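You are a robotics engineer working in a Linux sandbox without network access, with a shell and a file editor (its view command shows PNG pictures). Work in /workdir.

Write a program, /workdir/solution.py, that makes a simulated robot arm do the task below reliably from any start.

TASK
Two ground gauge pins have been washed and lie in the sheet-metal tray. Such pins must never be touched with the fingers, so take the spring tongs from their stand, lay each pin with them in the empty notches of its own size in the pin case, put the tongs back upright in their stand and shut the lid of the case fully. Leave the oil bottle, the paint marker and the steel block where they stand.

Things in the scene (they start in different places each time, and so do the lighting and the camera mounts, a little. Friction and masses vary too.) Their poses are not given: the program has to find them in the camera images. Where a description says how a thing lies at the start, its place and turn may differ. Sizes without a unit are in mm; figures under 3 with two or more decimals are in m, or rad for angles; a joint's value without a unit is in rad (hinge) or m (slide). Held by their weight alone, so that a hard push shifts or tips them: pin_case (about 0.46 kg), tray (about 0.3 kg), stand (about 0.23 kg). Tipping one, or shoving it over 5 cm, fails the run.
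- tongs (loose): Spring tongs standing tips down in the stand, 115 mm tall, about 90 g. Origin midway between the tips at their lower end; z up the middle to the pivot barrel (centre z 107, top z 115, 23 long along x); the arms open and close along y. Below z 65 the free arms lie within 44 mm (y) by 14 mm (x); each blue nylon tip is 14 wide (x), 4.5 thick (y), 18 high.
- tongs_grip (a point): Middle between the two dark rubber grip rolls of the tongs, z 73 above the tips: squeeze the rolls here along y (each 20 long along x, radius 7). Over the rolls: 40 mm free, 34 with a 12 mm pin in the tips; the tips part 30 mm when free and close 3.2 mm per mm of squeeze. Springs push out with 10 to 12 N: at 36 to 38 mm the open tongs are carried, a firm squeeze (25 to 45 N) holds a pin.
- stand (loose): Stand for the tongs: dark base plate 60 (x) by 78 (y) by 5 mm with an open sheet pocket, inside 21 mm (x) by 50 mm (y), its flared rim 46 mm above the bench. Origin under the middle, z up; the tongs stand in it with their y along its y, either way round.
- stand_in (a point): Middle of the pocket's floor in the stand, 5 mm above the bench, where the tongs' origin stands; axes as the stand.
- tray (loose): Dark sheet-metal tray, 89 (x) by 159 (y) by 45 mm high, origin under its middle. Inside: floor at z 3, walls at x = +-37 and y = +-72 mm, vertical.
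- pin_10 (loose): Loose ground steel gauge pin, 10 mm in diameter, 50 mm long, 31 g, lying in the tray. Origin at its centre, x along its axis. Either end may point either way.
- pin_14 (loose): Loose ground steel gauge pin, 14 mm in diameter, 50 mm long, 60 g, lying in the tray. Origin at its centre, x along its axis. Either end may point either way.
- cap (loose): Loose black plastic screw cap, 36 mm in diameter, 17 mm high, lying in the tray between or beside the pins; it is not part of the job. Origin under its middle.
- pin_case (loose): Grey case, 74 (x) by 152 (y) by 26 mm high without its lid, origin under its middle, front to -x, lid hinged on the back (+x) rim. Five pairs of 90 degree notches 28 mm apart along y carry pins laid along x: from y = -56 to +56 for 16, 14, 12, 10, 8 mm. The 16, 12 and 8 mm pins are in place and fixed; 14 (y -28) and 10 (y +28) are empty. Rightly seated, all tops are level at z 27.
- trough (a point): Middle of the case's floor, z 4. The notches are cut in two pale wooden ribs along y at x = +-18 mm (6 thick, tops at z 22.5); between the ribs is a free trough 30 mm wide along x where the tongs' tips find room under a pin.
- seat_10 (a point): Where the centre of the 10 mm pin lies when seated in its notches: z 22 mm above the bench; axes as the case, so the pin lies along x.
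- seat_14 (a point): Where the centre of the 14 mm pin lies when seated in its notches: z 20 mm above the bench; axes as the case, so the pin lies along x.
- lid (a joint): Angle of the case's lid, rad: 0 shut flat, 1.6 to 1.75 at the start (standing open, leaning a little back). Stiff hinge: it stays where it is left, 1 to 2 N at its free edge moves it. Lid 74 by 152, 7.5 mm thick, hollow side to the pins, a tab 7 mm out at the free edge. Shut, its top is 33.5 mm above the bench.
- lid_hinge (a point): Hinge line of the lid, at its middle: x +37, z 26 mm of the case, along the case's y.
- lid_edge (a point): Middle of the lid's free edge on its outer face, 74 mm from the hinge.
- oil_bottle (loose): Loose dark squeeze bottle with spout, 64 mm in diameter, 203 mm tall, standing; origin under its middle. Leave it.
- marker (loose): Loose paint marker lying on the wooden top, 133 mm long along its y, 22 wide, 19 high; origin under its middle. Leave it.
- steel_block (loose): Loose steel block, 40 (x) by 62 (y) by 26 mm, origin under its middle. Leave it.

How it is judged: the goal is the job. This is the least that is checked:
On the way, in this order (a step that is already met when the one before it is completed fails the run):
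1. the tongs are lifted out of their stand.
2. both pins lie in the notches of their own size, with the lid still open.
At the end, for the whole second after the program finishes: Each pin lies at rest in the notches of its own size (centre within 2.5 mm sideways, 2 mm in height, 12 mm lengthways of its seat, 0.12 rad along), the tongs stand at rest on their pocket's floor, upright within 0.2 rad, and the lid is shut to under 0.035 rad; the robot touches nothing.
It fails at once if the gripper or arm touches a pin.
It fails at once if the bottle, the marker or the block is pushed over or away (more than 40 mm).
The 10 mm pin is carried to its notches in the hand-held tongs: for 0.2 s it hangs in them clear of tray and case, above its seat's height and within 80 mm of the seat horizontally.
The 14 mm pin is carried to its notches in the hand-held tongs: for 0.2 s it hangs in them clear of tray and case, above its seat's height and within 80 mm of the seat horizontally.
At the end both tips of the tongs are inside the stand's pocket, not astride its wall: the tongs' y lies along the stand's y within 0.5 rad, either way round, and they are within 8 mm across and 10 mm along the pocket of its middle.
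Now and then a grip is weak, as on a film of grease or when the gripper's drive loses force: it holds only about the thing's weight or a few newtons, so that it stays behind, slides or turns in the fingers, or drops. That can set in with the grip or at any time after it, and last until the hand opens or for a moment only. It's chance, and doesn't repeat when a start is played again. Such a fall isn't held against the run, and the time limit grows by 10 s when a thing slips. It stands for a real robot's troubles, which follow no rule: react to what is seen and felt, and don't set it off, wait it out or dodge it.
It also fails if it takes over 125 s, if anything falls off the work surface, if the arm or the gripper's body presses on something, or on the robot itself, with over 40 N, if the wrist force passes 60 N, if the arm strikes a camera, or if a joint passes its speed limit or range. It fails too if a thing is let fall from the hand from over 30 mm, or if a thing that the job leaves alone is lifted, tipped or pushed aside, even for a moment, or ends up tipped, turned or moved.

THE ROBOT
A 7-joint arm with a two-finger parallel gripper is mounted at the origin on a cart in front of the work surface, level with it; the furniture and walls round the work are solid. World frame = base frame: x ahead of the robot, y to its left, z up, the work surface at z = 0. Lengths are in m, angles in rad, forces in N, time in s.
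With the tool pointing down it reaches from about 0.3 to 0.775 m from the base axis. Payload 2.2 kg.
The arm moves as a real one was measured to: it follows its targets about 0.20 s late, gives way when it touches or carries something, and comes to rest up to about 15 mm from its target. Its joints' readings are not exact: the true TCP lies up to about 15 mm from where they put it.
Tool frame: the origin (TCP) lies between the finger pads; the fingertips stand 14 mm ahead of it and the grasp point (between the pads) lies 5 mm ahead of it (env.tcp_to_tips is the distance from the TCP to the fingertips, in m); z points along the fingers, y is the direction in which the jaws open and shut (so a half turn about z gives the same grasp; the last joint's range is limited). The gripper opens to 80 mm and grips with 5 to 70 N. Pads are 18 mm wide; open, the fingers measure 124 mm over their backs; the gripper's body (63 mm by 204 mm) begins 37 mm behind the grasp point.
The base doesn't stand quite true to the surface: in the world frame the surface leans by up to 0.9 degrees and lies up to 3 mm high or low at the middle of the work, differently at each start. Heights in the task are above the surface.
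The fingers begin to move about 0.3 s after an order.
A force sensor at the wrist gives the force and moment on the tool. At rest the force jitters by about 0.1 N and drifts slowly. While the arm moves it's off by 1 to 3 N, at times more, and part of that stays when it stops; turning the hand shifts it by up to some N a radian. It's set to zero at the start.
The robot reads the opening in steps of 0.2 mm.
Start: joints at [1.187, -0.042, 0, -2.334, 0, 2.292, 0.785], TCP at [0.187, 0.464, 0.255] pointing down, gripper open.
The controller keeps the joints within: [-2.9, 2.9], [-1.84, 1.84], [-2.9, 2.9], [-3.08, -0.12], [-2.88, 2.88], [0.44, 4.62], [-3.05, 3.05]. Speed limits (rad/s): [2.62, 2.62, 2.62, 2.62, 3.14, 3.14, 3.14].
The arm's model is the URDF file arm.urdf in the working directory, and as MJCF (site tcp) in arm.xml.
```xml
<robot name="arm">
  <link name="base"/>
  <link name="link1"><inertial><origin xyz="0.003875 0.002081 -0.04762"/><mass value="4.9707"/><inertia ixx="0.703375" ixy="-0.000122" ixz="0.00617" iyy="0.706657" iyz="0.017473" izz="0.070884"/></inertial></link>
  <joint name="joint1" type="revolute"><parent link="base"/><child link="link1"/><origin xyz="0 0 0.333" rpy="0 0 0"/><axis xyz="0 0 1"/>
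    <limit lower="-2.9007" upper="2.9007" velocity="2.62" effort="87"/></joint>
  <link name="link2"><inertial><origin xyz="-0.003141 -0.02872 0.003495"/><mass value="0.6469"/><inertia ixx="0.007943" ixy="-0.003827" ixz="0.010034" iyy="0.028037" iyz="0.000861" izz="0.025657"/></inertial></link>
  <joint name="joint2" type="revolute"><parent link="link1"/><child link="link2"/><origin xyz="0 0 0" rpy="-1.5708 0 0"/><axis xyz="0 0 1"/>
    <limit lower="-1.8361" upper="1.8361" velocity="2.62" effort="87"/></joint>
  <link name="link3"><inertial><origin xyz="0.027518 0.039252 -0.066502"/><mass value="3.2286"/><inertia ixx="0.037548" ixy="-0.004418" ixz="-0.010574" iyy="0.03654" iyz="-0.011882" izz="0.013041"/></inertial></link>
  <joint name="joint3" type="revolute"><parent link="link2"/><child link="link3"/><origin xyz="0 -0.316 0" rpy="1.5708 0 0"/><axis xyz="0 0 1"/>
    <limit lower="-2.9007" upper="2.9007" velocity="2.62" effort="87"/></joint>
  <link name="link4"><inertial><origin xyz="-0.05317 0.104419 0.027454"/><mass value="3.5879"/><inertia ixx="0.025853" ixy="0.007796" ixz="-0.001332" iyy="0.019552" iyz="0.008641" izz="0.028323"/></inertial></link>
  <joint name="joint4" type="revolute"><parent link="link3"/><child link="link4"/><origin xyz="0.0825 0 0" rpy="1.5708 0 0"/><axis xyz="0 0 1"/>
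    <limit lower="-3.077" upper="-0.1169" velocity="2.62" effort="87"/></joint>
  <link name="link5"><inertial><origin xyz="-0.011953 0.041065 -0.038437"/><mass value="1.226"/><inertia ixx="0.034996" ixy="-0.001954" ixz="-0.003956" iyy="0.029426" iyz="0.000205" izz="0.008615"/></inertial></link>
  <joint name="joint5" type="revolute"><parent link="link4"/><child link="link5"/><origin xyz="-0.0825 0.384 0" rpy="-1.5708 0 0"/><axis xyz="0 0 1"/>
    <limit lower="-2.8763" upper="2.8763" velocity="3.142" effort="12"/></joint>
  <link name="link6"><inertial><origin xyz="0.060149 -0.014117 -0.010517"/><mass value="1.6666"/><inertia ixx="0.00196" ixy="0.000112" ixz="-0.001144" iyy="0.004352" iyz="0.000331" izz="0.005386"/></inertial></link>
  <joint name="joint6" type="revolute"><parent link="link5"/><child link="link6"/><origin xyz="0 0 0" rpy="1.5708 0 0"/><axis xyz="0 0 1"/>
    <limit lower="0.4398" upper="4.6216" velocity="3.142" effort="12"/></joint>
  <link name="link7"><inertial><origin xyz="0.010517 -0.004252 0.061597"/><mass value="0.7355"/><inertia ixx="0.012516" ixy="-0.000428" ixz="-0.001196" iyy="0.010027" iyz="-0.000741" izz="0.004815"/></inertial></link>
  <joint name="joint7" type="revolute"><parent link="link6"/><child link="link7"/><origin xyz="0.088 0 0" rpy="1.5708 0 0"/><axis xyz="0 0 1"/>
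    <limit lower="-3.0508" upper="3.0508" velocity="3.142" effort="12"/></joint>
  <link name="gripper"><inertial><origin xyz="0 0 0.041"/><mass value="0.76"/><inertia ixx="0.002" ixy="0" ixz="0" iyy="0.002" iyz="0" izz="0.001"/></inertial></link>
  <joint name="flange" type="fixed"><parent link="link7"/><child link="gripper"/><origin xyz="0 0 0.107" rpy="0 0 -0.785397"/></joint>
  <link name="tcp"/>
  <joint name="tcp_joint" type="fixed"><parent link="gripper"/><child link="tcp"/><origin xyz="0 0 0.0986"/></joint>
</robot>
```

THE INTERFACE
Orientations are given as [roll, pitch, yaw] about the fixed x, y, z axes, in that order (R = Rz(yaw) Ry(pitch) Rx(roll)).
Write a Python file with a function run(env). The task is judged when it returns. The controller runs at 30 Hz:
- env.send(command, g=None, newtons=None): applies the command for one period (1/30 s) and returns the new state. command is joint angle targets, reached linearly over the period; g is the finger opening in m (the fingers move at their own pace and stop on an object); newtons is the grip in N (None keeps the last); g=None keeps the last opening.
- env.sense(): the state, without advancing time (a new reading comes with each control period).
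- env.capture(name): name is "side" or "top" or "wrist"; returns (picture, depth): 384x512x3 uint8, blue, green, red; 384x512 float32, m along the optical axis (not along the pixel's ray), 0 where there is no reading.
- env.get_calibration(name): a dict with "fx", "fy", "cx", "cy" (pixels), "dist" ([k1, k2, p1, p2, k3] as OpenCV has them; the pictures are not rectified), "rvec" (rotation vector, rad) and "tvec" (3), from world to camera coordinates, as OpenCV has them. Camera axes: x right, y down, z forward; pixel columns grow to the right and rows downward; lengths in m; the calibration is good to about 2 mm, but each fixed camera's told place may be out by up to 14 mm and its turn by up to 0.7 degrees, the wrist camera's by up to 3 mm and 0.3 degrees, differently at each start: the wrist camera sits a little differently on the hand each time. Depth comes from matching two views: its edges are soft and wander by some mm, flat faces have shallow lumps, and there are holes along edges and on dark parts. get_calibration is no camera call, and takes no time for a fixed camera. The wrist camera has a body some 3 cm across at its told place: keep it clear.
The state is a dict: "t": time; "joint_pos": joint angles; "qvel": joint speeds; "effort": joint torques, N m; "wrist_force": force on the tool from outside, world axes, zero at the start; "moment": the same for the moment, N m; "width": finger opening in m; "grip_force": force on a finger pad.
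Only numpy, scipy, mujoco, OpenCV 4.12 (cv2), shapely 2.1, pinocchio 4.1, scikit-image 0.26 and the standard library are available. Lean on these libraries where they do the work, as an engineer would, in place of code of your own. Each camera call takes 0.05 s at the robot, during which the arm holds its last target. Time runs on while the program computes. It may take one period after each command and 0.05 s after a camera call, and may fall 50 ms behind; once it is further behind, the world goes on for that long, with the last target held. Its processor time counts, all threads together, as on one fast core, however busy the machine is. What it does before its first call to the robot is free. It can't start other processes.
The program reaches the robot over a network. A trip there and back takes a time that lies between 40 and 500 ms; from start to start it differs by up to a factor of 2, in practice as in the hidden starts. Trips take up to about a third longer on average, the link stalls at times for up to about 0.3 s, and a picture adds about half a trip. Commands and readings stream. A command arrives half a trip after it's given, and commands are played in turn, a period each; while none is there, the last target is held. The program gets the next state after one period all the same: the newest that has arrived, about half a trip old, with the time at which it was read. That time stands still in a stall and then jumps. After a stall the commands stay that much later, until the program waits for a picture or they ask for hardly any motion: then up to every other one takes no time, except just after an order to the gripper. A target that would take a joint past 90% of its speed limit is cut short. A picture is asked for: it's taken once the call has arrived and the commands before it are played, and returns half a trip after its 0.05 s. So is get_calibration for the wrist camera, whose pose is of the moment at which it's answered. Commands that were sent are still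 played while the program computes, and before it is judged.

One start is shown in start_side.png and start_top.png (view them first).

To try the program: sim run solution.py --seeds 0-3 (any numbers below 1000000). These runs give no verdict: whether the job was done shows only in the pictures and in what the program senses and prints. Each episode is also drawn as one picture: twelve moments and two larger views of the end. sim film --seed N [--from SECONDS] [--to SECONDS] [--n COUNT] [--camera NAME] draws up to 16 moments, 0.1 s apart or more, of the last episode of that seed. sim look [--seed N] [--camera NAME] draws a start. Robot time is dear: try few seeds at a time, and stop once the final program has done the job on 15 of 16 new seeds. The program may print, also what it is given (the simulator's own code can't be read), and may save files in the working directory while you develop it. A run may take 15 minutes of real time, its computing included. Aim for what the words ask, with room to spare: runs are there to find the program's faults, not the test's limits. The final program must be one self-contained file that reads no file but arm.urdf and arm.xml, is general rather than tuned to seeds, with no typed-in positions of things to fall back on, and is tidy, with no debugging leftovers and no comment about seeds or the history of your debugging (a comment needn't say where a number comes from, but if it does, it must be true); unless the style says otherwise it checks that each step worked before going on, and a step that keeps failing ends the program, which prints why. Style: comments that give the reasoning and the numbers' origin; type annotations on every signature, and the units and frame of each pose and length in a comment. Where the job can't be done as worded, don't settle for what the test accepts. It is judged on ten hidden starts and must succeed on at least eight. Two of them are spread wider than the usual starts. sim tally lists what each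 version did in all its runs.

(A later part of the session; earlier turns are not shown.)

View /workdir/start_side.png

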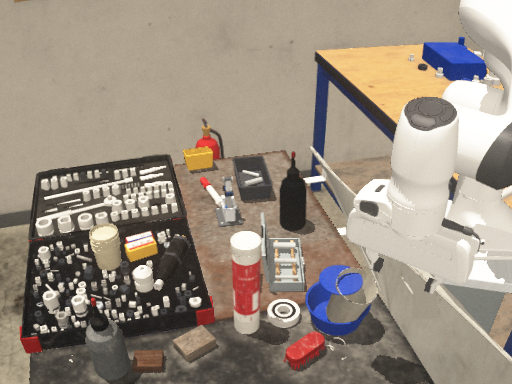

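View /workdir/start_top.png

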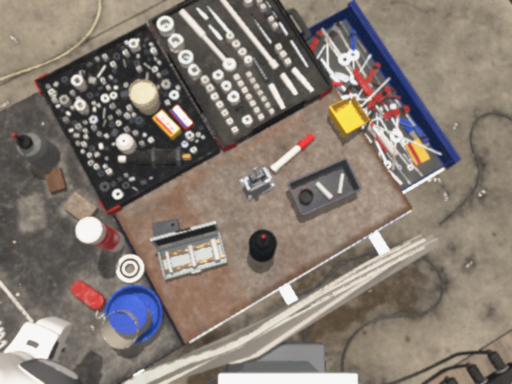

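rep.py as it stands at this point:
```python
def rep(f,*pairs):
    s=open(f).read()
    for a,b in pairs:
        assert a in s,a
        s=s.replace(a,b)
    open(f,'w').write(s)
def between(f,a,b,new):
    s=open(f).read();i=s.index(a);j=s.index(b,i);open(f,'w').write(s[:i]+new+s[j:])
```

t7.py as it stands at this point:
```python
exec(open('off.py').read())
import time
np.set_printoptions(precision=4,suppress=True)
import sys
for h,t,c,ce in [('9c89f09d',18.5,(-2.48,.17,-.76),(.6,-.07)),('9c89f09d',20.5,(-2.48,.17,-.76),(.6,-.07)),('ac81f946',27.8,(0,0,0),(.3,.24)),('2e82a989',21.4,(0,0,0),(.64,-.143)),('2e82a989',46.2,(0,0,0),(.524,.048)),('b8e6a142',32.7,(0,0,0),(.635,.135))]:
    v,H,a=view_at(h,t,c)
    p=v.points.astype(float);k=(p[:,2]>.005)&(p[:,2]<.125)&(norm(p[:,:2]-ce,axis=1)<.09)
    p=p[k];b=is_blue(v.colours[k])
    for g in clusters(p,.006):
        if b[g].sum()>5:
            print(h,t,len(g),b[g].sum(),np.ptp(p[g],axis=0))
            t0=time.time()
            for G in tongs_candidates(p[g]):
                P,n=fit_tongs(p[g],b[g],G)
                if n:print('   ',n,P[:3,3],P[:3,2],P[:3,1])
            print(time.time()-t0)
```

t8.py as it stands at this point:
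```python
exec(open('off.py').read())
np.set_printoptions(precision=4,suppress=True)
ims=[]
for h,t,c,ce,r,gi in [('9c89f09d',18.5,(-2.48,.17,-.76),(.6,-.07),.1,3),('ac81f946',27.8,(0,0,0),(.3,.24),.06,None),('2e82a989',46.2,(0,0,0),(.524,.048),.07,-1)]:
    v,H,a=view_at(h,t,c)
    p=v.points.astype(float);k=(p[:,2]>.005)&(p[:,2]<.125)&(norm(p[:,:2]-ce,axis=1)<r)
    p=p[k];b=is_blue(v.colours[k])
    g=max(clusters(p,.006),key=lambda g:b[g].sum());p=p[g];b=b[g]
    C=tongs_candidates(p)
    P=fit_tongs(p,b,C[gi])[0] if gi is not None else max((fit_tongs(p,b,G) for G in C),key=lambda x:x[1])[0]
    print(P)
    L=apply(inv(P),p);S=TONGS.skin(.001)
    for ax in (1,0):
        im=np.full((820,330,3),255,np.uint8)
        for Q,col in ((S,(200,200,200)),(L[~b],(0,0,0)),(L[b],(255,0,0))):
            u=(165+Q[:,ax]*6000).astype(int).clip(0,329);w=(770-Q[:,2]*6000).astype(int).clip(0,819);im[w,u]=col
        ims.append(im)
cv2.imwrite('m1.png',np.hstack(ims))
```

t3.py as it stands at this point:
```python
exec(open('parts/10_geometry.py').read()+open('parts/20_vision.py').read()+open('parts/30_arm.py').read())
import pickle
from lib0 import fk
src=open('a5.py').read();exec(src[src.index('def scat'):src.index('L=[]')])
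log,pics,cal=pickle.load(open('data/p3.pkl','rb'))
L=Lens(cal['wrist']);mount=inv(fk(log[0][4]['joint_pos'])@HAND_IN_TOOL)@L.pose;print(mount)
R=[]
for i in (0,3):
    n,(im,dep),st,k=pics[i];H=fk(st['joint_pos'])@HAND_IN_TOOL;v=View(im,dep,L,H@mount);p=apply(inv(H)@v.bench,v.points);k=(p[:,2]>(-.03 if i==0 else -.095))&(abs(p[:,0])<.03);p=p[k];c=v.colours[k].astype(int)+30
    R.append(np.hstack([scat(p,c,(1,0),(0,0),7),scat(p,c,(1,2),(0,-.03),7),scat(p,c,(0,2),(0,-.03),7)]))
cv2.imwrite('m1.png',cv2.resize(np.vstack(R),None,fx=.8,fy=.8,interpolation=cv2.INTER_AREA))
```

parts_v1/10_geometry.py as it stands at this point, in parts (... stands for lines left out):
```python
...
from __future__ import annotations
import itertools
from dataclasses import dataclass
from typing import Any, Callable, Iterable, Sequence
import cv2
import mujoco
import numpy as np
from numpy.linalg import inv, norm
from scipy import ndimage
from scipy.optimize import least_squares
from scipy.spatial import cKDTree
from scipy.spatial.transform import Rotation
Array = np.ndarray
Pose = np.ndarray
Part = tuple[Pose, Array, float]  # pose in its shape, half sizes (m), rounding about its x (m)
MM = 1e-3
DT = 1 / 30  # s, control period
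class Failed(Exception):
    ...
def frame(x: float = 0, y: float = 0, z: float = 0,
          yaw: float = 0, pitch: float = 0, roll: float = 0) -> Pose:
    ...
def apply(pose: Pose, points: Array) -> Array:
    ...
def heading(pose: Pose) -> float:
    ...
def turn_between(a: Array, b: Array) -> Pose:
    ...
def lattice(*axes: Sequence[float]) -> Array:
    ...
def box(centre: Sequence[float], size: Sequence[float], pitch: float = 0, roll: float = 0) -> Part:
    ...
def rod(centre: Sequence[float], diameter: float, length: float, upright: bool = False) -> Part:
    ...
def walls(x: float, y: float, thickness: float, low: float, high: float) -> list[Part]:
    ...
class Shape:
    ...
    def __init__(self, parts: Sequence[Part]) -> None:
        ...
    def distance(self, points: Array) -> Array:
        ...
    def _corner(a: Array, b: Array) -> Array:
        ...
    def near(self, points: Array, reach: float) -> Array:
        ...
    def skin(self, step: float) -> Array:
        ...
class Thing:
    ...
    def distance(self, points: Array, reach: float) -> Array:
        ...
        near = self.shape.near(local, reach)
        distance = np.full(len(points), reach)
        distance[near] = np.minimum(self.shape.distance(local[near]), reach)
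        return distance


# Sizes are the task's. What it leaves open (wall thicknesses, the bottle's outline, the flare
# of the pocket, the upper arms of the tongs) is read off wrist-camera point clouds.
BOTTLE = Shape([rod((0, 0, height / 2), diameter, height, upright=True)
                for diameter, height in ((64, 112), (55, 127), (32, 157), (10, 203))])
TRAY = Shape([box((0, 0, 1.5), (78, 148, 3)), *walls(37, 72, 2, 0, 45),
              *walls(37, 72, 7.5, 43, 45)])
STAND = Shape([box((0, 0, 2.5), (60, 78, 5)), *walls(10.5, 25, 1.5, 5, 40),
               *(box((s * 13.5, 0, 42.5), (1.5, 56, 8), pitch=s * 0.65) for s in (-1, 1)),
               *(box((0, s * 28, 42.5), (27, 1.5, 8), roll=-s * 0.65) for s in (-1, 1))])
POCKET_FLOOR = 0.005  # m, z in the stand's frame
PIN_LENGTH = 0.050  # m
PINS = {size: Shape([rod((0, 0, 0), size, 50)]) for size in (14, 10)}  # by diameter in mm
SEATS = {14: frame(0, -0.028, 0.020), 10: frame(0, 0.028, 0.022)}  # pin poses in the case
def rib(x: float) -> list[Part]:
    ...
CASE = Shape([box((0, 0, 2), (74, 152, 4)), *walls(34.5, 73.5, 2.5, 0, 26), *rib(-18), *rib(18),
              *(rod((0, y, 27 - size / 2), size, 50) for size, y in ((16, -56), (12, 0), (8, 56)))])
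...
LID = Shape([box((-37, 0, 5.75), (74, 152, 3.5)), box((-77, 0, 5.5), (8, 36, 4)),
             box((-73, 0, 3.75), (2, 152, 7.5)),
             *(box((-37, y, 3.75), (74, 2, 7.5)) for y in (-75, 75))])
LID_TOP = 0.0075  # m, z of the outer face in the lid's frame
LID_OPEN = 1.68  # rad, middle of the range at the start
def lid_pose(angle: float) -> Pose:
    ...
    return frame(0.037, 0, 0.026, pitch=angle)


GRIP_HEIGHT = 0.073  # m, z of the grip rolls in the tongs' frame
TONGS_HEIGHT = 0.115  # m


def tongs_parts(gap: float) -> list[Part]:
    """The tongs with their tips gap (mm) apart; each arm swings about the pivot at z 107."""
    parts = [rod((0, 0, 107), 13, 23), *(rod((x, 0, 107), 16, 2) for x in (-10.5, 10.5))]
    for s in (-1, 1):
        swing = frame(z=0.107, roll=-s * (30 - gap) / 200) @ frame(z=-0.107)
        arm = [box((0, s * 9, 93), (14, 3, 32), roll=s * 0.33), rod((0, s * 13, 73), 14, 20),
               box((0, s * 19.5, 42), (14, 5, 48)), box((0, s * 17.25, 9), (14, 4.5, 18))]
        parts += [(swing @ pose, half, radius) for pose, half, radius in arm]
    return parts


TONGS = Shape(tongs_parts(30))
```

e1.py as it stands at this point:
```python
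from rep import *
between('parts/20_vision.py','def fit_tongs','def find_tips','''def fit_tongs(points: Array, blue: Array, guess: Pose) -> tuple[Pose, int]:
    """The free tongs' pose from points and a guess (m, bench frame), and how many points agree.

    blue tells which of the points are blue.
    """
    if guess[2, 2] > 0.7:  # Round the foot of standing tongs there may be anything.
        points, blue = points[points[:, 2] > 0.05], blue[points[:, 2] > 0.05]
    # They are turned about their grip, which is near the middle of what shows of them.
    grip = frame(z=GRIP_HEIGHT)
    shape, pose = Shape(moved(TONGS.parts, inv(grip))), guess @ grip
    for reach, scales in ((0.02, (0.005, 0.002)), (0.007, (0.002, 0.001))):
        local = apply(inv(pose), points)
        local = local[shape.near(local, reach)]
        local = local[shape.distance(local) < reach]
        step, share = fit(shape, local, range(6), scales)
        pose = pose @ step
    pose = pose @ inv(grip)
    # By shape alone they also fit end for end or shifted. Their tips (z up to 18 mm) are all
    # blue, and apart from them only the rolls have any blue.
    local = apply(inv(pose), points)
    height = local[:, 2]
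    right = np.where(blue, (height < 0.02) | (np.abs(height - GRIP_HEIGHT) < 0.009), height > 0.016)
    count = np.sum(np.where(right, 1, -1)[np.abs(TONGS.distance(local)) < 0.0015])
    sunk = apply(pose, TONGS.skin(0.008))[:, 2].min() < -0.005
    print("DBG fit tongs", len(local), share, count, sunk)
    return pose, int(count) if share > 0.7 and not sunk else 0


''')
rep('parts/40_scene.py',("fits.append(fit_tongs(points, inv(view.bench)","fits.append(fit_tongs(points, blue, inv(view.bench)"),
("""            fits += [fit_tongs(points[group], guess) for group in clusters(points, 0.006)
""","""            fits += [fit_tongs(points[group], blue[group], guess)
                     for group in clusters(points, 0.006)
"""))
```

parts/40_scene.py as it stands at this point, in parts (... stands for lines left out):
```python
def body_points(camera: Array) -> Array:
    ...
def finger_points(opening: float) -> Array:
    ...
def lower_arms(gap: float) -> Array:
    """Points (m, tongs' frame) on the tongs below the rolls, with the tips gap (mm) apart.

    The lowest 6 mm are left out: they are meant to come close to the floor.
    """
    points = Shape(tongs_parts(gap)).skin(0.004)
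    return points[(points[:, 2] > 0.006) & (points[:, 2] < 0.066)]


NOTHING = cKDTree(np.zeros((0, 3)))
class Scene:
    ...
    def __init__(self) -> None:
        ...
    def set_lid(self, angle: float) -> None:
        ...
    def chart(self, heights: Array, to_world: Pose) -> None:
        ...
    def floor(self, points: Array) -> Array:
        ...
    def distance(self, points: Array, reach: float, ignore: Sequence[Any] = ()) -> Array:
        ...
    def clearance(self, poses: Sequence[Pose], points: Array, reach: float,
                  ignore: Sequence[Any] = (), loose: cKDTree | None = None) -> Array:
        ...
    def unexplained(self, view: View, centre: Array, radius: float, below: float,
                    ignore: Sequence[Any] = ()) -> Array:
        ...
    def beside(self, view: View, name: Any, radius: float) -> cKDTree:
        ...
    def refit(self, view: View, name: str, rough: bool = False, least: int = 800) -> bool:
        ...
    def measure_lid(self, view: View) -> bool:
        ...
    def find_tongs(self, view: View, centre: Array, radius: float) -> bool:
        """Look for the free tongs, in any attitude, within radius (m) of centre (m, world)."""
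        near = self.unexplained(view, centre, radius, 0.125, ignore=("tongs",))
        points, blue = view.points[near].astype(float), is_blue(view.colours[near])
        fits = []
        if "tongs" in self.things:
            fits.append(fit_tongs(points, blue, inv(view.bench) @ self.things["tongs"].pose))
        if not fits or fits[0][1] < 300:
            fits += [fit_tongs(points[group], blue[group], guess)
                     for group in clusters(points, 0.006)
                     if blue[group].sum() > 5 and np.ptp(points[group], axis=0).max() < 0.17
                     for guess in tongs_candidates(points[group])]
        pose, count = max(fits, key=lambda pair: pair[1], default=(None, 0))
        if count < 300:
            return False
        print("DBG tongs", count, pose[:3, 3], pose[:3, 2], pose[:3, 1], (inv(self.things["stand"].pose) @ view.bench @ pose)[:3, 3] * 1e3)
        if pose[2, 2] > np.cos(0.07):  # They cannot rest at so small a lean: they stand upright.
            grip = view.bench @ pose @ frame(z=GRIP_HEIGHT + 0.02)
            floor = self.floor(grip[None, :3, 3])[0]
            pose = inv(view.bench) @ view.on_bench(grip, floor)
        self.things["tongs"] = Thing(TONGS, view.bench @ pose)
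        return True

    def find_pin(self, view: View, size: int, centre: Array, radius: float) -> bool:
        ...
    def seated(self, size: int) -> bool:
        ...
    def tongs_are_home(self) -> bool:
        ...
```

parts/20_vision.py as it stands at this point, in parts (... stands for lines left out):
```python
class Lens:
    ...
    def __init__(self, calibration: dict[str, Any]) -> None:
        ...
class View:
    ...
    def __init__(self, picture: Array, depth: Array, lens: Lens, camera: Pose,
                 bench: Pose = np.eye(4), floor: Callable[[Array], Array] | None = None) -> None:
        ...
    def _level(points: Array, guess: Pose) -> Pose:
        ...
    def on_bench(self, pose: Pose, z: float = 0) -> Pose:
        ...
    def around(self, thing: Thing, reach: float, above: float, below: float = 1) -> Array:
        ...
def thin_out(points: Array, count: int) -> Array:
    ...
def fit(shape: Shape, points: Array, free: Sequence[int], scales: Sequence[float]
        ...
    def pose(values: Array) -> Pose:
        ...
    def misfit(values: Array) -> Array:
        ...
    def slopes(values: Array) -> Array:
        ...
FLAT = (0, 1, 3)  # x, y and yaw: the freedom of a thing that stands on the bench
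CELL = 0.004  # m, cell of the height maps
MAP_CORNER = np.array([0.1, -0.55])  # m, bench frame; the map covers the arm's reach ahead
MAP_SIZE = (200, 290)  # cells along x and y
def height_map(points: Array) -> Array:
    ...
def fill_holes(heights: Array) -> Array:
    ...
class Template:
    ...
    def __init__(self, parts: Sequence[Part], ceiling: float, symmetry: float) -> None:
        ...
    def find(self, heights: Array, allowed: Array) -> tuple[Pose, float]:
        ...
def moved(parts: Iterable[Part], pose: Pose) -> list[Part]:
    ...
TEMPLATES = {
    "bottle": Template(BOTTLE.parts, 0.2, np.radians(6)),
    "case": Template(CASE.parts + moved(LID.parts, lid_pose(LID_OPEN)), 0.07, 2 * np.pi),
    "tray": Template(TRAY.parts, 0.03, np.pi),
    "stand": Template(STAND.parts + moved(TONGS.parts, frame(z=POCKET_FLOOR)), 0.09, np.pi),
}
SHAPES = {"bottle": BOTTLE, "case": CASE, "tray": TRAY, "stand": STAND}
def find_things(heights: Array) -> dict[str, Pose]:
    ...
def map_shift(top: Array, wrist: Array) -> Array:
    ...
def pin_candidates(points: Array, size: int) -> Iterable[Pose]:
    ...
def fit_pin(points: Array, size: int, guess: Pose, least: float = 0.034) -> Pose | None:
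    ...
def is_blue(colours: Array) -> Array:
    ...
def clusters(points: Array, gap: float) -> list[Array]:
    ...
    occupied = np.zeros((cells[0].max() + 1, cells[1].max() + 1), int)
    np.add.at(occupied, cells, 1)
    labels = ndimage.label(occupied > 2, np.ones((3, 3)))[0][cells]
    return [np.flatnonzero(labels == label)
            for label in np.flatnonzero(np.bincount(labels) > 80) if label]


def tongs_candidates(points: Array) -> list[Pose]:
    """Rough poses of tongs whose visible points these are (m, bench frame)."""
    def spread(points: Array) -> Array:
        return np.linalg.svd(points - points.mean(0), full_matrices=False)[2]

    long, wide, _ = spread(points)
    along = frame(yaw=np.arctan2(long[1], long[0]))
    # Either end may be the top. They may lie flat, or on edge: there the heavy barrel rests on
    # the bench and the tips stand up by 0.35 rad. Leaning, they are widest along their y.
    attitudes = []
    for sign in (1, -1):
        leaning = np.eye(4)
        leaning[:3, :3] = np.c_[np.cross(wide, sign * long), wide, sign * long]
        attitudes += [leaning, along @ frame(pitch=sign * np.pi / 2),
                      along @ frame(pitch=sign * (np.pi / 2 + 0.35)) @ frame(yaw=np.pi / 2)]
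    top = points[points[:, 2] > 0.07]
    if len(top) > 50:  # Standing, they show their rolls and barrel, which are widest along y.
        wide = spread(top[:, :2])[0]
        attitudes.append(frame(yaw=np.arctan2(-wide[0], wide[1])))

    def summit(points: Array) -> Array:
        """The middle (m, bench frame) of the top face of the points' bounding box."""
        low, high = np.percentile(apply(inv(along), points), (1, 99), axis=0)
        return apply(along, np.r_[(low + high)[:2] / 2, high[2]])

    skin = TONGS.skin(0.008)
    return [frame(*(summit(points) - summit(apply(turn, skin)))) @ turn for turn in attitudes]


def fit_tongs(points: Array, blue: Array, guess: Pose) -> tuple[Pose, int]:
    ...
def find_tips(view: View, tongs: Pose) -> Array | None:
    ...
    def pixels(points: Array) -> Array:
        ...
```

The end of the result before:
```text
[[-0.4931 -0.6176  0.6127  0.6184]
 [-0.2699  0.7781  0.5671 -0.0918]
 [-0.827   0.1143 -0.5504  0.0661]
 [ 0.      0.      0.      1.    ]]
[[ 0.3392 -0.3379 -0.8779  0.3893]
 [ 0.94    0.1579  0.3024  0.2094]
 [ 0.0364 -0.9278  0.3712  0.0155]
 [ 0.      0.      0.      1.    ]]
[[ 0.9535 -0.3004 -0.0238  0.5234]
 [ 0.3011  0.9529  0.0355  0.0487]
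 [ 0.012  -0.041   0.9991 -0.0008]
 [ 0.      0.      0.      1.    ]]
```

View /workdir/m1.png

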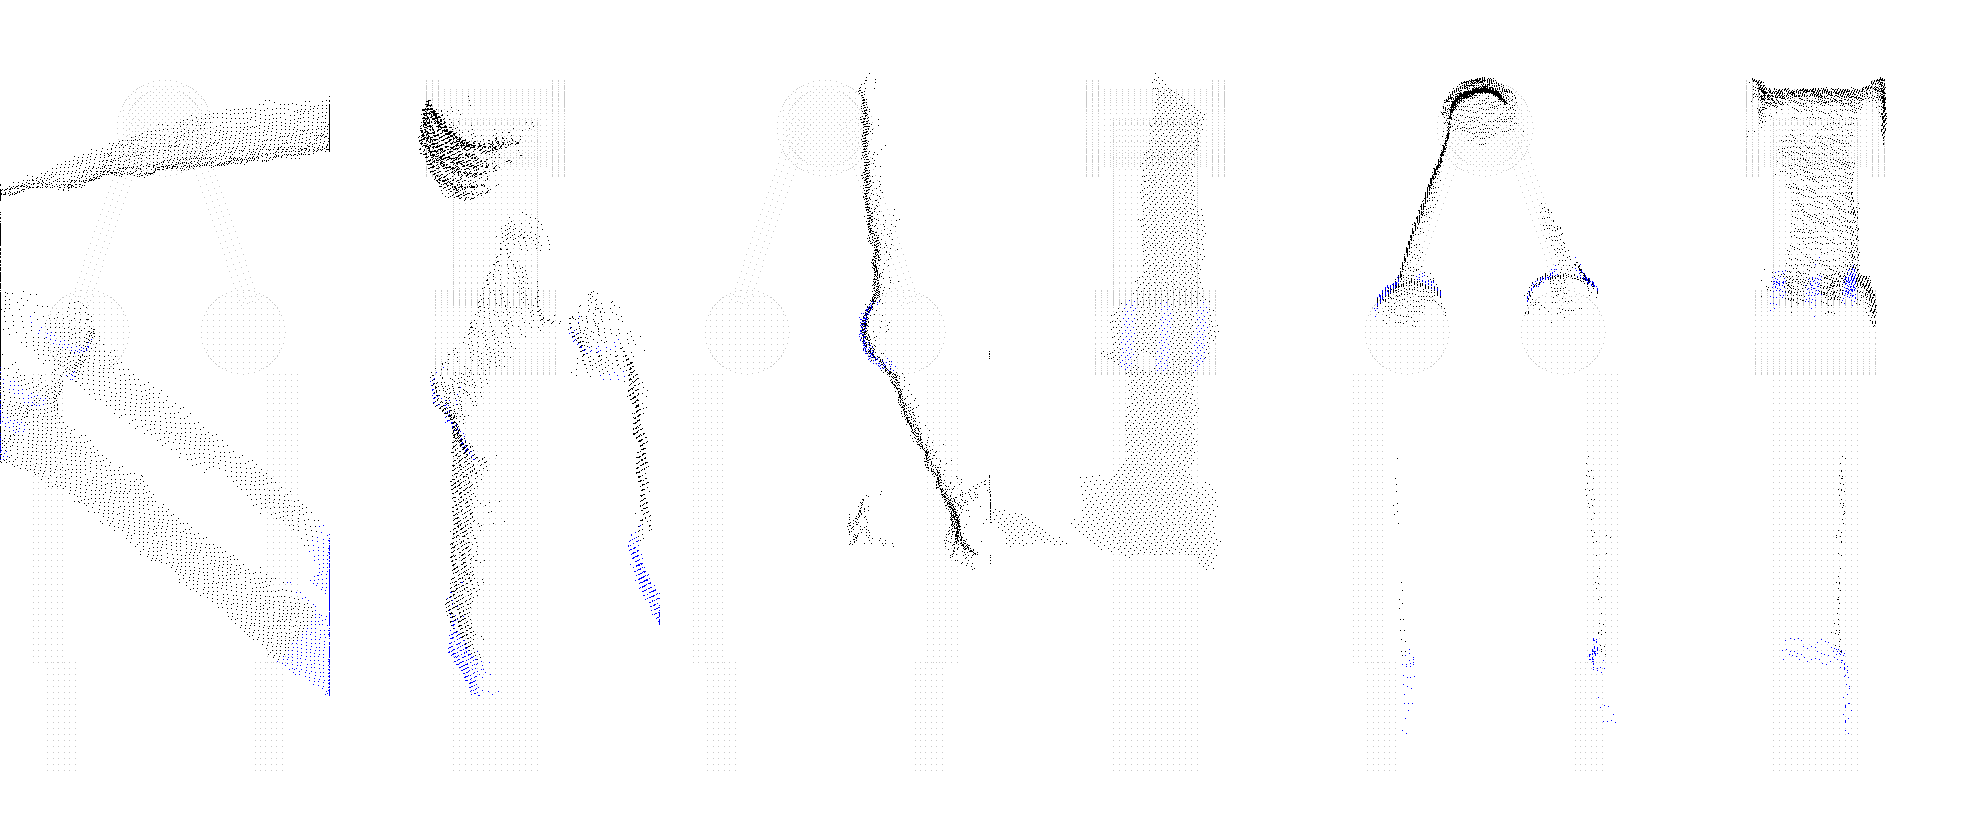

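```bash
cd /workdir && sed -i "s/(.6,-.07),.1,3)/(.6,-.07),.09,3)/; s/(.3,.24),.06,None/(.3,.24),.06,'g'/; s/    P=fit_tongs(p,b,C\[gi\])\[0\] if.*/    if gi=='g':\n        z=np.array([ 0.8775,-0.3499,-0.3279]);y=np.array([-0.2854,0.1684,-0.9435]);C=[np.vstack([np.c_[np.cross(y,z),y,z,[0.2552,0.2599,0.0411]],[0,0,0,1]])];gi=0\n    P=fit_tongs(p,b,C[gi])[0]/" t8.py; python t8.py
```

View /workdir/m1.png

```text
DBG fit tongs 3034 0.6844444444444444 1888 False
[[-0.2315 -0.3367  0.9127  0.5944]
 [-0.9723  0.1123 -0.2052 -0.0554]
 [-0.0334 -0.9349 -0.3534  0.0519]
 [ 0.      0.      0.      1.    ]]
DBG fit tongs 2297 0.8255555555555556 1782 False
[[-0.3854 -0.2862  0.8772  0.2525]
 [-0.9217  0.165  -0.3511  0.2604]
 [-0.0443 -0.9438 -0.3274  0.0409]
 [ 0.      0.      0.      1.    ]]
DBG fit tongs 3336 0.9411111111111111 3061 False
[[ 0.9535 -0.3004 -0.0238  0.5234]
 [ 0.3011  0.9529  0.0355  0.0487]
 [ 0.012  -0.041   0.9991 -0.0008]
 [ 0.      0.      0.      1.    ]]
```

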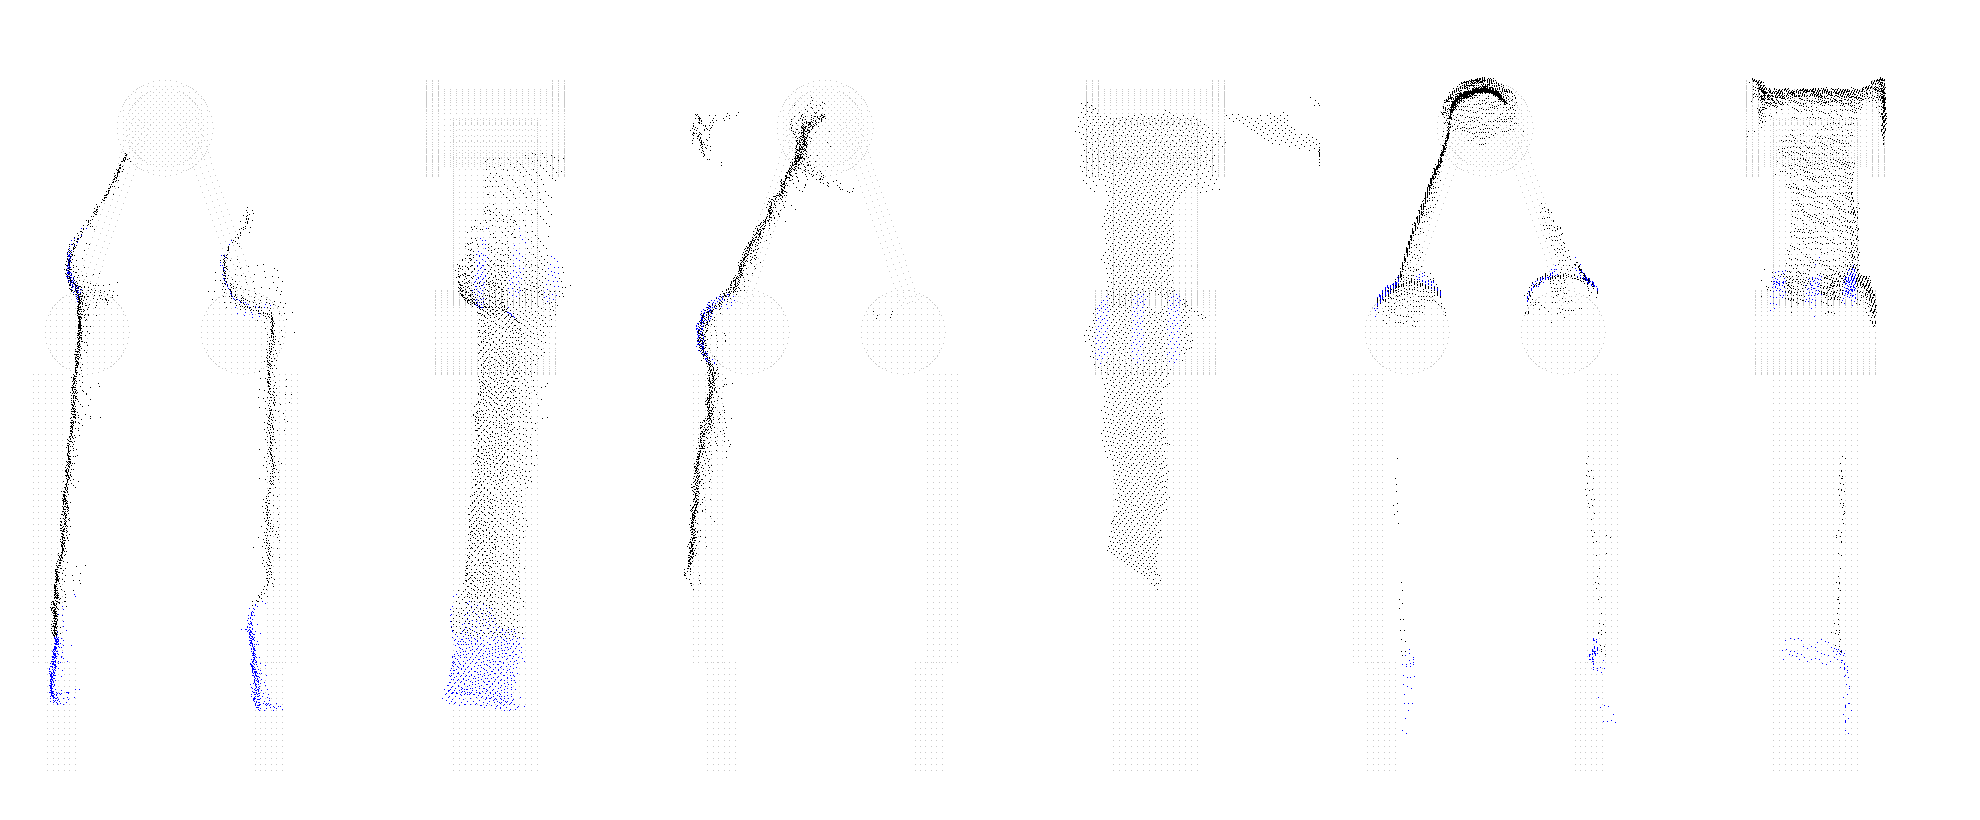

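```bash
cd /workdir && cat > e1.py <<'E'
from rep import *
between('parts/10_geometry.py','def tongs_parts','TONGS = Shape','''def tongs_parts(gap: float, envelope: bool = False) -> list[Part]:
    """The tongs with their tips gap (mm) apart; each arm swings about the pivot at z 107.

    With envelope, the lower arms fill the 44 mm that the task allows for them.
    """
    parts = [rod((0, 0, 107), 13, 23), *(rod((x, 0, 107), 16, 2) for x in (-10.5, 10.5))]
    for s in (-1, 1):
        swing = frame(z=0.107, roll=-s * (30 - gap) / 200) @ frame(z=-0.107)
        arm = [box((0, s * 9, 93), (14, 3, 32), roll=s * 0.33), rod((0, s * 13, 73), 14, 20),
               box((0, s * 19.5, 42), (14, 5, 48)) if envelope
               else box((0, s * 17, 42), (13, 3, 48), roll=s * 0.035),
               box((0, s * 17.25, 9), (14, 4.5, 18))]
        parts += [(swing @ pose, half, radius) for pose, half, radius in arm]
    return parts


''')
rep('parts/10_geometry.py',("the upper arms of the tongs)","the arms of the tongs)"))
rep('parts/40_scene.py',("Shape(tongs_parts(gap)).skin(0.004)","Shape(tongs_parts(gap, envelope=True)).skin(0.004)"))
E
python e1.py; sed -i "s/(.3,.24)),/(.315,.235)),/; s/<.09/<(.06 if h[0]=='a' else .105)/" t7.py;  python t7.py | cut -c1-130
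```

```text
9c89f09d 18.5 6338 779 [0.1089 0.1123 0.0606]
DBG fit tongs 6338 0.3511111111111111 22 False
DBG fit tongs 6338 0.6744444444444444 1045 True
DBG fit tongs 6338 0.53 731 False
DBG fit tongs 6338 0.37555555555555553 707 True
DBG fit tongs 6338 0.4811111111111111 620 False
DBG fit tongs 6338 0.5977777777777777 1763 False
0.7693121433258057
9c89f09d 20.5 1572 771 [0.0501 0.0256 0.057 ]
DBG fit tongs 1572 0.6022222222222222 -14 False
DBG fit tongs 1572 0.8188888888888889 297 True
DBG fit tongs 1572 0.9866666666666667 503 False
    503 [ 0.5908 -0.0544  0.0568] [ 0.8817 -0.2587 -0.3945] [ 0.3741 -0.126   0.9188]
DBG fit tongs 553 0.9945750452079566 -224 True
DBG fit tongs 1572 0.8533333333333334 369 False
    369 [ 0.6498 -0.0333  0.1165] [-0.3954 -0.2418 -0.8861] [ 0.1018  0.9473 -0.3039]
DBG fit tongs 1572 0.5144444444444445 331 True
0.8637316226959229
ac81f946 27.8 3363 162 [0.0889 0.068  0.0475]
DBG fit tongs 3363 0.5355555555555556 1373 True
DBG fit tongs 3363 0.5 1308 True
DBG fit tongs 3363 0.3511111111111111 610 False
DBG fit tongs 3363 0.51 1327 False
DBG fit tongs 3363 0.48444444444444446 945 False
DBG fit tongs 3363 0.46444444444444444 776 True
0.7415990829467773
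2e82a989 21.4 3512 344 [0.0357 0.0386 0.1093]
DBG fit tongs 3324 0.9466666666666667 3090 False
    3090 [ 0.6379 -0.1429 -0.0008] [-0.0306  0.0055  0.9995] [ 0.6644 -0.747   0.0245]
DBG fit tongs 3512 0.7422222222222222 2274 False
    2274 [ 0.6127 -0.1116  0.0416] [ 0.4119 -0.5008  0.7612] [ 0.5457 -0.5335 -0.6462]
DBG fit tongs 3512 0.6222222222222222 1874 False
DBG fit tongs 3512 0.69 -628 False
DBG fit tongs 3512 0.8366666666666667 2456 False
    2456 [ 0.6535 -0.1567  0.0354] [-0.3474  0.3315  0.8772] [ 0.5715 -0.6668  0.4783]
DBG fit tongs 3512 0.7622222222222222 2365 False
    2365 [ 0.6799 -0.2005  0.1162] [-0.5696  0.7593 -0.3146] [ 0.1842 -0.255  -0.9492]
DBG fit tongs 3324 0.9466666666666667 3090 False
    3090 [ 0.6379 -0.1429 -0.0008] [-0.0306  0.0055  0.9995] [ 0.6645 -0.7468  0.0245]
0.7726750373840332
2e82a989 46.2 3497 352 [0.028  0.04   0.1087]
DBG fit tongs 3337 0.9388888888888889 3062 False
    3062 [ 0.5234  0.0485 -0.0007] [-0.0243  0.0378  0.999 ] [ 0.3015 -0.9525  0.0433]
DBG fit tongs 3497 0.6277777777777778 1775 False
DBG fit tongs 3497 0.6188888888888889 1759 False
DBG fit tongs 3497 0.63 -429 False
DBG fit tongs 3497 0.6322222222222222 1876 False
DBG fit tongs 3497 0.7555555555555555 2279 False
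    2279 [ 0.5386 -0.0192  0.116 ] [-0.2141  0.9259 -0.3114] [ 0.0665 -0.3042 -0.9503]
DBG fit tongs 3337 0.9388888888888889 3062 False
    3062 [ 0.5234  0.0486 -0.0007] [-0.0239  0.0367  0.999 ] [-0.3013  0.9526 -0.0422]
0.8486623764038086
b8e6a142 32.7 3575 354 [0.0331 0.0391 0.1093]
DBG fit tongs 3392 0.9522222222222222 3175 False
    3175 [ 0.6361  0.1337 -0.0007] [-0.0292  0.0321  0.9991] [ 0.5321 -0.8456  0.0427]
DBG fit tongs 3575 0.45666666666666667 1146 False
DBG fit tongs 3575 0.5522222222222222 1740 False
DBG fit tongs 3575 0.4777777777777778 -803 False
DBG fit tongs 3575 0.8388888888888889 2512 False
    2512 [0.6451 0.1249 0.0335] [-0.2345  0.3152  0.9196] [ 0.4837 -0.7827  0.3916]
DBG fit tongs 3575 0.7455555555555555 2340 False
    2340 [0.6671 0.0715 0.1169] [-0.4242  0.8458 -0.3237] [ 0.1365 -0.2936 -0.9461]
DBG fit tongs 3392 0.9522222222222222 3175 False
    3175 [ 0.6361  0.1337 -0.0007] [-0.0292  0.0321  0.9991] [ 0.5321 -0.8456  0.0427]
0.7715516090393066
```

```bash
cd /workdir && cat > e1.py <<'E'
from rep import *
between('parts/20_vision.py','def tongs_candidates','def find_tips','''def tongs_votes(points: Array, blue: Array, tolerance: float) -> Array:
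    """For points (m, tongs' frame): 1 if within tolerance (m) of the tongs and of the right
    colour, -1 if of the wrong one, else 0. blue tells which of them are blue.

    By shape alone the tongs also fit end for end. But their tips (z up to 18 mm) are all blue,
    and apart from these only the rolls have any blue.
    """
    z = points[:, 2]
    right = np.where(blue, (z < 0.02) | (np.abs(z - GRIP_HEIGHT) < 0.009), z > 0.016)
    return np.where(right, 1, -1) * (np.abs(TONGS.distance(points)) < tolerance)


# How the tongs may rest, each with a blue spot that then faces up (mm, tongs' frame): standing,
# leaning, flat, and on edge, where the heavy barrel is down and the tips stand up by 0.35 rad.
ATTITUDES = [(frame(), (0, 13, 80)), (frame(pitch=-0.6), (4, 13, 79)),
             (frame(pitch=-0.6), (4, -13, 79)), (frame(roll=0.4), (0, 16, 79)),
             (frame(pitch=-np.pi / 2), (7, 17, 9)), (frame(pitch=-np.pi / 2), (7, -17, 9)),
             (frame(roll=np.pi / 2 + 0.35), (0, 20, 73)), (frame(roll=np.pi / 2 + 0.35), (0, 19, 9))]


def tongs_candidates(points: Array, blue: Array) -> list[Pose]:
    """The likeliest rough poses of the tongs among points (m, both in the bench frame).

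    blue tells which of the points are blue. Each small blue patch is tried as a roll or a tip.
    """
    patches = [points[blue][group] for group in clusters(points[blue], 0.003)]
    spots = [np.median(patch[patch[:, 2] > patch[:, 2].max() - 0.012], axis=0)
             for patch in patches if np.ptp(patch[:, :2], axis=0).max() < 0.06]
    scored = []
    for spot in spots[:12]:
        near = np.flatnonzero(norm(points - spot, axis=1) < 0.11)
        sample = thin_out(near, 300)
        for attitude, anchor in ATTITUDES:
            poses = [frame(*spot, yaw) @ attitude @ frame(*np.multiply(anchor, -MM))
                     for yaw in np.arange(30) * np.pi / 15]
            local = np.vstack([apply(inv(pose), points[sample]) for pose in poses])
            votes = tongs_votes(local, np.tile(blue[sample], 30), 0.003).reshape(30, -1).mean(1)
            scored.append((votes.max() * len(near), poses[votes.argmax()]))
    return [pose for _, pose in sorted(scored, key=lambda pair: -pair[0])[:4]]


def fit_tongs(points: Array, blue: Array, guess: Pose) -> tuple[Pose, int]:
    """The free tongs' pose from points and a guess (m, bench frame), and how many points agree.

    blue tells which of the points are blue.
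    """
    if guess[2, 2] > 0.7:  # Round the foot of standing tongs there may be anything.
        points, blue = points[points[:, 2] > 0.05], blue[points[:, 2] > 0.05]
    # They are turned about their grip, which is near the middle of what shows of them.
    grip = frame(z=GRIP_HEIGHT)
    shape, pose = Shape(moved(TONGS.parts, inv(grip))), guess @ grip
    for reach, scales in ((0.02, (0.005, 0.002)), (0.007, (0.001,))):
        local = apply(inv(pose), points)
        local = local[shape.near(local, reach)]
        local = local[shape.distance(local) < reach]
        step, share = fit(shape, local, range(6), scales)
        pose = pose @ step
    pose = pose @ inv(grip)
    count = int(tongs_votes(apply(inv(pose), points), blue, 0.0015).sum())
    sunk = apply(pose, TONGS.skin(0.008))[:, 2].min() < -0.005
    print("DBG fit tongs", len(local), share, count, sunk)
    return pose, count if share > 0.7 and not sunk else 0


''')
between('parts/40_scene.py',"        if not fits or fits[0][1] < 300:","        pose, count = max","""        if not fits or fits[0][1] < 1000:  # A fair view from 0.2 m gives 2000 to 3000 points.
            fits += [fit_tongs(points, blue, guess) for guess in tongs_candidates(points, blue)]
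""")
rep('parts/40_scene.py',("if count < 300:","if count < 700:"))
E
python e1.py; cat > t7.py <<'E'
exec(open('off.py').read())
import time
np.set_printoptions(precision=4,suppress=True)
import sys
for h,t,c,ce in [('9c89f09d',18.5,(-2.48,.17,-.76),(.6,-.07)),('9c89f09d',20.5,(-2.48,.17,-.76),(.6,-.07)),('ac81f946',27.8,(0,0,0),(.3,.24)),('ddc7311a',18.4,(0,0,0),(.54,-.21)),('ddc7311a',20.5,(0,0,0),(.54,-.21)),('ddc7311a',22.7,(0,0,0),(.54,-.21)),('2e82a989',21.4,(0,0,0),(.64,-.143)),('b8e6a142',32.7,(0,0,0),(.635,.135))]:
    v,H,a=view_at(h,t,c)
    p=v.points.astype(float);k=(p[:,2]>.005)&(p[:,2]<.125)&(norm(p[:,:2]-ce,axis=1)<.2)
    p=p[k];b=is_blue(v.colours[k]);print(h,t,len(p),b.sum())
    t0=time.time()
    for G in tongs_candidates(p,b):
        P,n=fit_tongs(p,b,G)
        print('   ',n,P[:3,3],P[:3,2],P[:3,1])
    print(time.time()-t0)
E
python t7.py | cut -c1-130
```

```text
9c89f09d 18.5 26295 779
DBG fit tongs 4548 0.5866666666666667 2134 False
    0 [ 0.6088 -0.0592  0.0449] [ 0.9406 -0.1352 -0.3114] [ 0.2778 -0.2205  0.935 ]
DBG fit tongs 4547 0.5788888888888889 2157 False
    0 [ 0.6084 -0.059   0.0452] [ 0.9393 -0.1396 -0.3136] [ 0.2811 -0.2114  0.9361]
DBG fit tongs 606 0.6254125412541254 345 False
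    0 [ 0.7288 -0.0625  0.0185] [-0.8877 -0.0107  0.4603] [0.0453 0.9929 0.1104]
DBG fit tongs 0 0.0 0 True
    0 [ 0.6648 -0.035  -0.0303] [ 0.2823 -0.489   0.8253] [-0.866 -0.5    0.   ]
0.4177873134613037
9c89f09d 20.5 18333 773
DBG fit tongs 1574 0.9666666666666667 1426 False
    1426 [ 0.6024 -0.0587  0.048 ] [ 0.8864 -0.3399 -0.3143] [ 0.2989 -0.0983  0.9492]
DBG fit tongs 2030 0.5377777777777778 574 False
    0 [ 0.5412 -0.0958  0.0604] [ 0.8977  0.3017 -0.3211] [ 0.4207 -0.3704  0.8281]
DBG fit tongs 553 0.8517179023508138 469 False
    469 [ 0.6813 -0.0755  0.0237] [-0.8504  0.3473  0.3951] [ 0.3591  0.9321 -0.0464]
DBG fit tongs 553 0.9909584086799277 448 True
    0 [ 0.6095 -0.0296 -0.0105] [-0.0257 -0.5558  0.8309] [0.7107 0.5744 0.4062]
0.43209409713745117
ac81f946 27.8 28959 162
DBG fit tongs 2747 0.4955555555555556 1358 False
    0 [0.2556 0.2418 0.0493] [ 0.903  -0.2685 -0.3353] [0.3774 0.8688 0.3207]
DBG fit tongs 77 0.961038961038961 74 False
    74 [0.375  0.1903 0.0236] [-0.7548  0.5468  0.3624] [ 0.5737  0.8181 -0.0395]
DBG fit tongs 3743 0.3422222222222222 908 False
    0 [0.3138 0.2155 0.0278] [ 0.9939 -0.0547 -0.0953] [-0.0663 -0.9902 -0.123 ]
DBG fit tongs 77 0.961038961038961 74 False
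    74 [0.3919 0.2425 0.0273] [-0.9433  0.0221  0.3313] [0.0796 0.9837 0.161 ]
0.3754441738128662
ddc7311a 18.4 20460 154
0.00040411949157714844
ddc7311a 20.5 14230 576
DBG fit tongs 1611 0.8666666666666667 1286 False
    1286 [ 0.5264 -0.2042  0.0007] [-0.0337  0.0296  0.999 ] [-0.0925  0.9952 -0.0326]
DBG fit tongs 1611 0.9922222222222222 1599 False
    1599 [ 0.5205 -0.2061  0.004 ] [0.0574 0.0074 0.9983] [ 0.1809 -0.9835 -0.0031]
DBG fit tongs 3173 0.41555555555555557 1065 False
    0 [ 0.5534 -0.2286  0.0099] [-0.5131  0.8376  0.1875] [0.8576 0.5092 0.0723]
DBG fit tongs 1393 0.8511111111111112 1191 False
    1191 [ 0.5152 -0.1546  0.0121] [ 0.0573 -0.3402  0.9386] [ 0.1909 -0.9191 -0.3447]
0.5514247417449951
ddc7311a 22.7 26137 299
DBG fit tongs 3258 0.9255555555555556 2969 False
    2969 [ 0.528  -0.2089  0.0023] [-0.0236  0.0357  0.9991] [-0.1374  0.9898 -0.0386]
DBG fit tongs 3258 0.9244444444444444 2965 False
    2965 [ 0.5281 -0.209   0.0023] [-0.0242  0.0369  0.999 ] [ 0.1377 -0.9897  0.0399]
DBG fit tongs 3258 0.9255555555555556 2969 False
    2969 [ 0.528  -0.2089  0.0023] [-0.0235  0.0357  0.9991] [-0.1375  0.9898 -0.0386]
DBG fit tongs 3258 0.9244444444444444 2965 False
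    2965 [ 0.5281 -0.209   0.0023] [-0.0242  0.0369  0.999 ] [ 0.1377 -0.9897  0.0399]
0.4651622772216797
2e82a989 21.4 46854 348
DBG fit tongs 3333 0.9311111111111111 3053 False
    3053 [ 0.6384 -0.1439 -0.0009] [-0.0365  0.0159  0.9992] [ 0.6682 -0.7431  0.0362]
DBG fit tongs 3333 0.9311111111111111 3054 False
    3054 [ 0.6383 -0.1438 -0.0009] [-0.0349  0.0152  0.9993] [-0.668   0.7433 -0.0346]
DBG fit tongs 3333 0.9311111111111111 3052 False
    3052 [ 0.6383 -0.1438 -0.0009] [-0.0349  0.0152  0.9993] [-0.668   0.7433 -0.0346]
DBG fit tongs 3333 0.9311111111111111 3052 False
    3052 [ 0.6383 -0.1438 -0.0009] [-0.0349  0.0152  0.9993] [-0.668   0.7433 -0.0346]
0.45755505561828613
b8e6a142 32.7 70951 356
DBG fit tongs 3395 0.9488888888888889 3148 False
    3148 [ 0.6363  0.133  -0.0007] [-0.0314  0.0391  0.9987] [ 0.5313 -0.8457  0.0498]
DBG fit tongs 5883 0.5177777777777778 2687 False
    0 [0.6419 0.122  0.0633] [ 0.5239  0.7832 -0.3347] [0.1159 0.3238 0.939 ]
DBG fit tongs 5735 0.5411111111111111 2877 False
    0 [0.6281 0.1362 0.0648] [ 0.7303  0.586  -0.3511] [0.3173 0.1643 0.934 ]
DBG fit tongs 3395 0.95 3155 False
    3155 [ 0.6362  0.1331 -0.0007] [-0.0303  0.0386  0.9988] [-0.5307  0.8462 -0.0488]
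0.5978553295135498
```

```bash
cd /workdir && cat > e1.py <<'E'
from rep import *
rep('parts/20_vision.py',("def fit_tongs(points: Array, blue: Array, guess: Pose) -> tuple[Pose, int]:","def fit_tongs(points: Array, blue: Array, guess: Pose, error: float) -> tuple[Pose, int]:"),
("""and how many points agree.

    blue tells which of the points are blue.
""","""and how many points agree.

    blue tells which of the points are blue; error (m) is how far off the guess may be.
"""),
("((0.02, (0.005, 0.002)), (0.007, (0.001,)))","((error, (error / 4, error / 10)), (0.004, (0.001,)))"))
rep('parts/40_scene.py',("""            fits.append(fit_tongs(points, blue, inv(view.bench) @ self.things["tongs"].pose))""","""            guess = inv(view.bench) @ self.things["tongs"].pose
            fits.append(fit_tongs(points, blue, guess, 0.02))"""),
("""            fits += [fit_tongs(points, blue, guess) for guess in tongs_candidates(points, blue)]""","""            fits += [fit_tongs(points, blue, guess, 0.007)
                     for guess in tongs_candidates(points, blue)]"""))
E
python e1.py; sed -i 's/fit_tongs(p,b,G)/fit_tongs(p,b,G,.007)/' t7.py;python t7.py | cut -c1-130
```

```text
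9c89f09d 18.5 26295 779
DBG fit tongs 3543 0.9455555555555556 3046 False
    3046 [ 0.6043 -0.0576  0.0477] [ 0.8789 -0.2569 -0.4019] [ 0.3779 -0.1388  0.9154]
DBG fit tongs 3537 0.9466666666666667 3051 False
    3051 [ 0.6044 -0.0573  0.0477] [ 0.8778 -0.2615 -0.4013] [ 0.3761 -0.1427  0.9155]
DBG fit tongs 322 0.9813664596273292 324 False
    324 [ 0.7369 -0.0696  0.0181] [-0.9016  0.0227  0.432 ] [0.0786 0.9906 0.112 ]
DBG fit tongs 0 0.0 0 True
    0 [ 0.6648 -0.035  -0.0303] [ 0.2823 -0.489   0.8253] [-0.866 -0.5    0.   ]
0.4133291244506836
9c89f09d 20.5 18333 773
DBG fit tongs 1571 0.9655555555555555 1424 False
    1424 [ 0.6025 -0.0587  0.048 ] [ 0.8857 -0.3416 -0.3144] [ 0.2962 -0.1056  0.9493]
DBG fit tongs 1513 0.7733333333333333 -109 False
    -109 [ 0.5541 -0.0871  0.0622] [ 0.8842  0.3966 -0.2467] [ 0.274  -0.0127  0.9616]
DBG fit tongs 553 0.8481012658227848 467 False
    467 [ 0.6787 -0.0848  0.0235] [-0.7956  0.4649  0.3885] [ 0.4666  0.8792 -0.0965]
DBG fit tongs 553 0.9945750452079566 196 True
    0 [ 0.6456 -0.0255 -0.0044] [-0.4999 -0.4896  0.7144] [0.7933 0.0721 0.6045]
0.5017805099487305
ac81f946 27.8 28959 162
DBG fit tongs 2180 0.9877777777777778 2148 False
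    2148 [0.2534 0.2594 0.0486] [ 0.8505 -0.3237 -0.4146] [ 0.3845 -0.1552  0.91  ]
DBG fit tongs 77 0.961038961038961 74 False
    74 [0.3669 0.1776 0.0234] [-0.7034  0.6115  0.3624] [ 0.6332  0.7707 -0.0717]
DBG fit tongs 2489 0.5344444444444445 925 False
    0 [0.3145 0.2162 0.0294] [ 0.9953 -0.019  -0.0951] [-0.0248 -0.9979 -0.06  ]
DBG fit tongs 77 0.961038961038961 74 False
    74 [0.3906 0.2423 0.0243] [-0.9286  0.0588  0.3664] [0.1279 0.9776 0.1673]
0.3512890338897705
ddc7311a 18.4 20460 154
0.0004181861877441406
ddc7311a 20.5 14230 576
DBG fit tongs 1606 0.8811111111111111 1244 False
    1244 [ 0.522  -0.205   0.0001] [0.0316 0.043  0.9986] [-0.1151  0.9926 -0.0391]
DBG fit tongs 1611 0.9922222222222222 1599 False
    1599 [ 0.521 -0.206  0.004] [0.0486 0.0061 0.9988] [ 0.177  -0.9842 -0.0026]
DBG fit tongs 1924 0.5466666666666666 1007 False
    0 [ 0.5445 -0.2216  0.0124] [-0.4524  0.8907  0.0433] [ 0.8896  0.4542 -0.0483]
DBG fit tongs 1392 0.85 1183 False
    1183 [ 0.5125 -0.1547  0.0121] [ 0.0916 -0.3369  0.9371] [ 0.1975 -0.9162 -0.3487]
0.5803036689758301
ddc7311a 22.7 26137 299
DBG fit tongs 3258 0.9233333333333333 2966 False
    2966 [ 0.5281 -0.2089  0.0023] [-0.024   0.0362  0.9991] [-0.1354  0.99   -0.0392]
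DBG fit tongs 3258 0.9233333333333333 2963 False
    2963 [ 0.528  -0.209   0.0023] [-0.0239  0.0372  0.999 ] [ 0.1366 -0.9898  0.0402]
DBG fit tongs 3258 0.9255555555555556 2969 False
    2969 [ 0.528  -0.2089  0.0023] [-0.0235  0.0358  0.9991] [-0.1374  0.9898 -0.0387]
DBG fit tongs 3258 0.9222222222222223 2962 False
    2962 [ 0.528  -0.209   0.0023] [-0.0239  0.0372  0.999 ] [ 0.1357 -0.9899  0.0401]
0.482241153717041
2e82a989 21.4 46854 348
DBG fit tongs 3333 0.9311111111111111 3052 False
    3052 [ 0.6384 -0.1439 -0.0009] [-0.0363  0.016   0.9992] [ 0.668  -0.7433  0.0362]
DBG fit tongs 3333 0.9311111111111111 3052 False
    3052 [ 0.6383 -0.1439 -0.0009] [-0.0351  0.0157  0.9993] [-0.6676  0.7437 -0.0351]
DBG fit tongs 3333 0.9311111111111111 3052 False
    3052 [ 0.6383 -0.1439 -0.0009] [-0.0349  0.0153  0.9993] [-0.6678  0.7435 -0.0347]
DBG fit tongs 3333 0.9311111111111111 3052 False
    3052 [ 0.6383 -0.1439 -0.0009] [-0.0351  0.0155  0.9993] [-0.667   0.7442 -0.035 ]
0.45444607734680176
b8e6a142 32.7 70951 356
DBG fit tongs 3395 0.9466666666666667 3144 False
    3144 [ 0.6362  0.133  -0.0007] [-0.0311  0.0396  0.9987] [ 0.5308 -0.846   0.0501]
DBG fit tongs 4129 0.7 2400 False
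    0 [0.6345 0.1196 0.0643] [ 0.5891  0.7299 -0.3467] [0.1713 0.3065 0.9363]
DBG fit tongs 4482 0.6977777777777778 2707 False
    0 [0.6223 0.1419 0.0641] [ 0.7998  0.4933 -0.3421] [0.2897 0.1821 0.9397]
DBG fit tongs 3395 0.9477777777777778 3148 False
    3148 [ 0.6362  0.133  -0.0007] [-0.0302  0.039   0.9988] [-0.5303  0.8464 -0.0491]
0.5109903812408447
```

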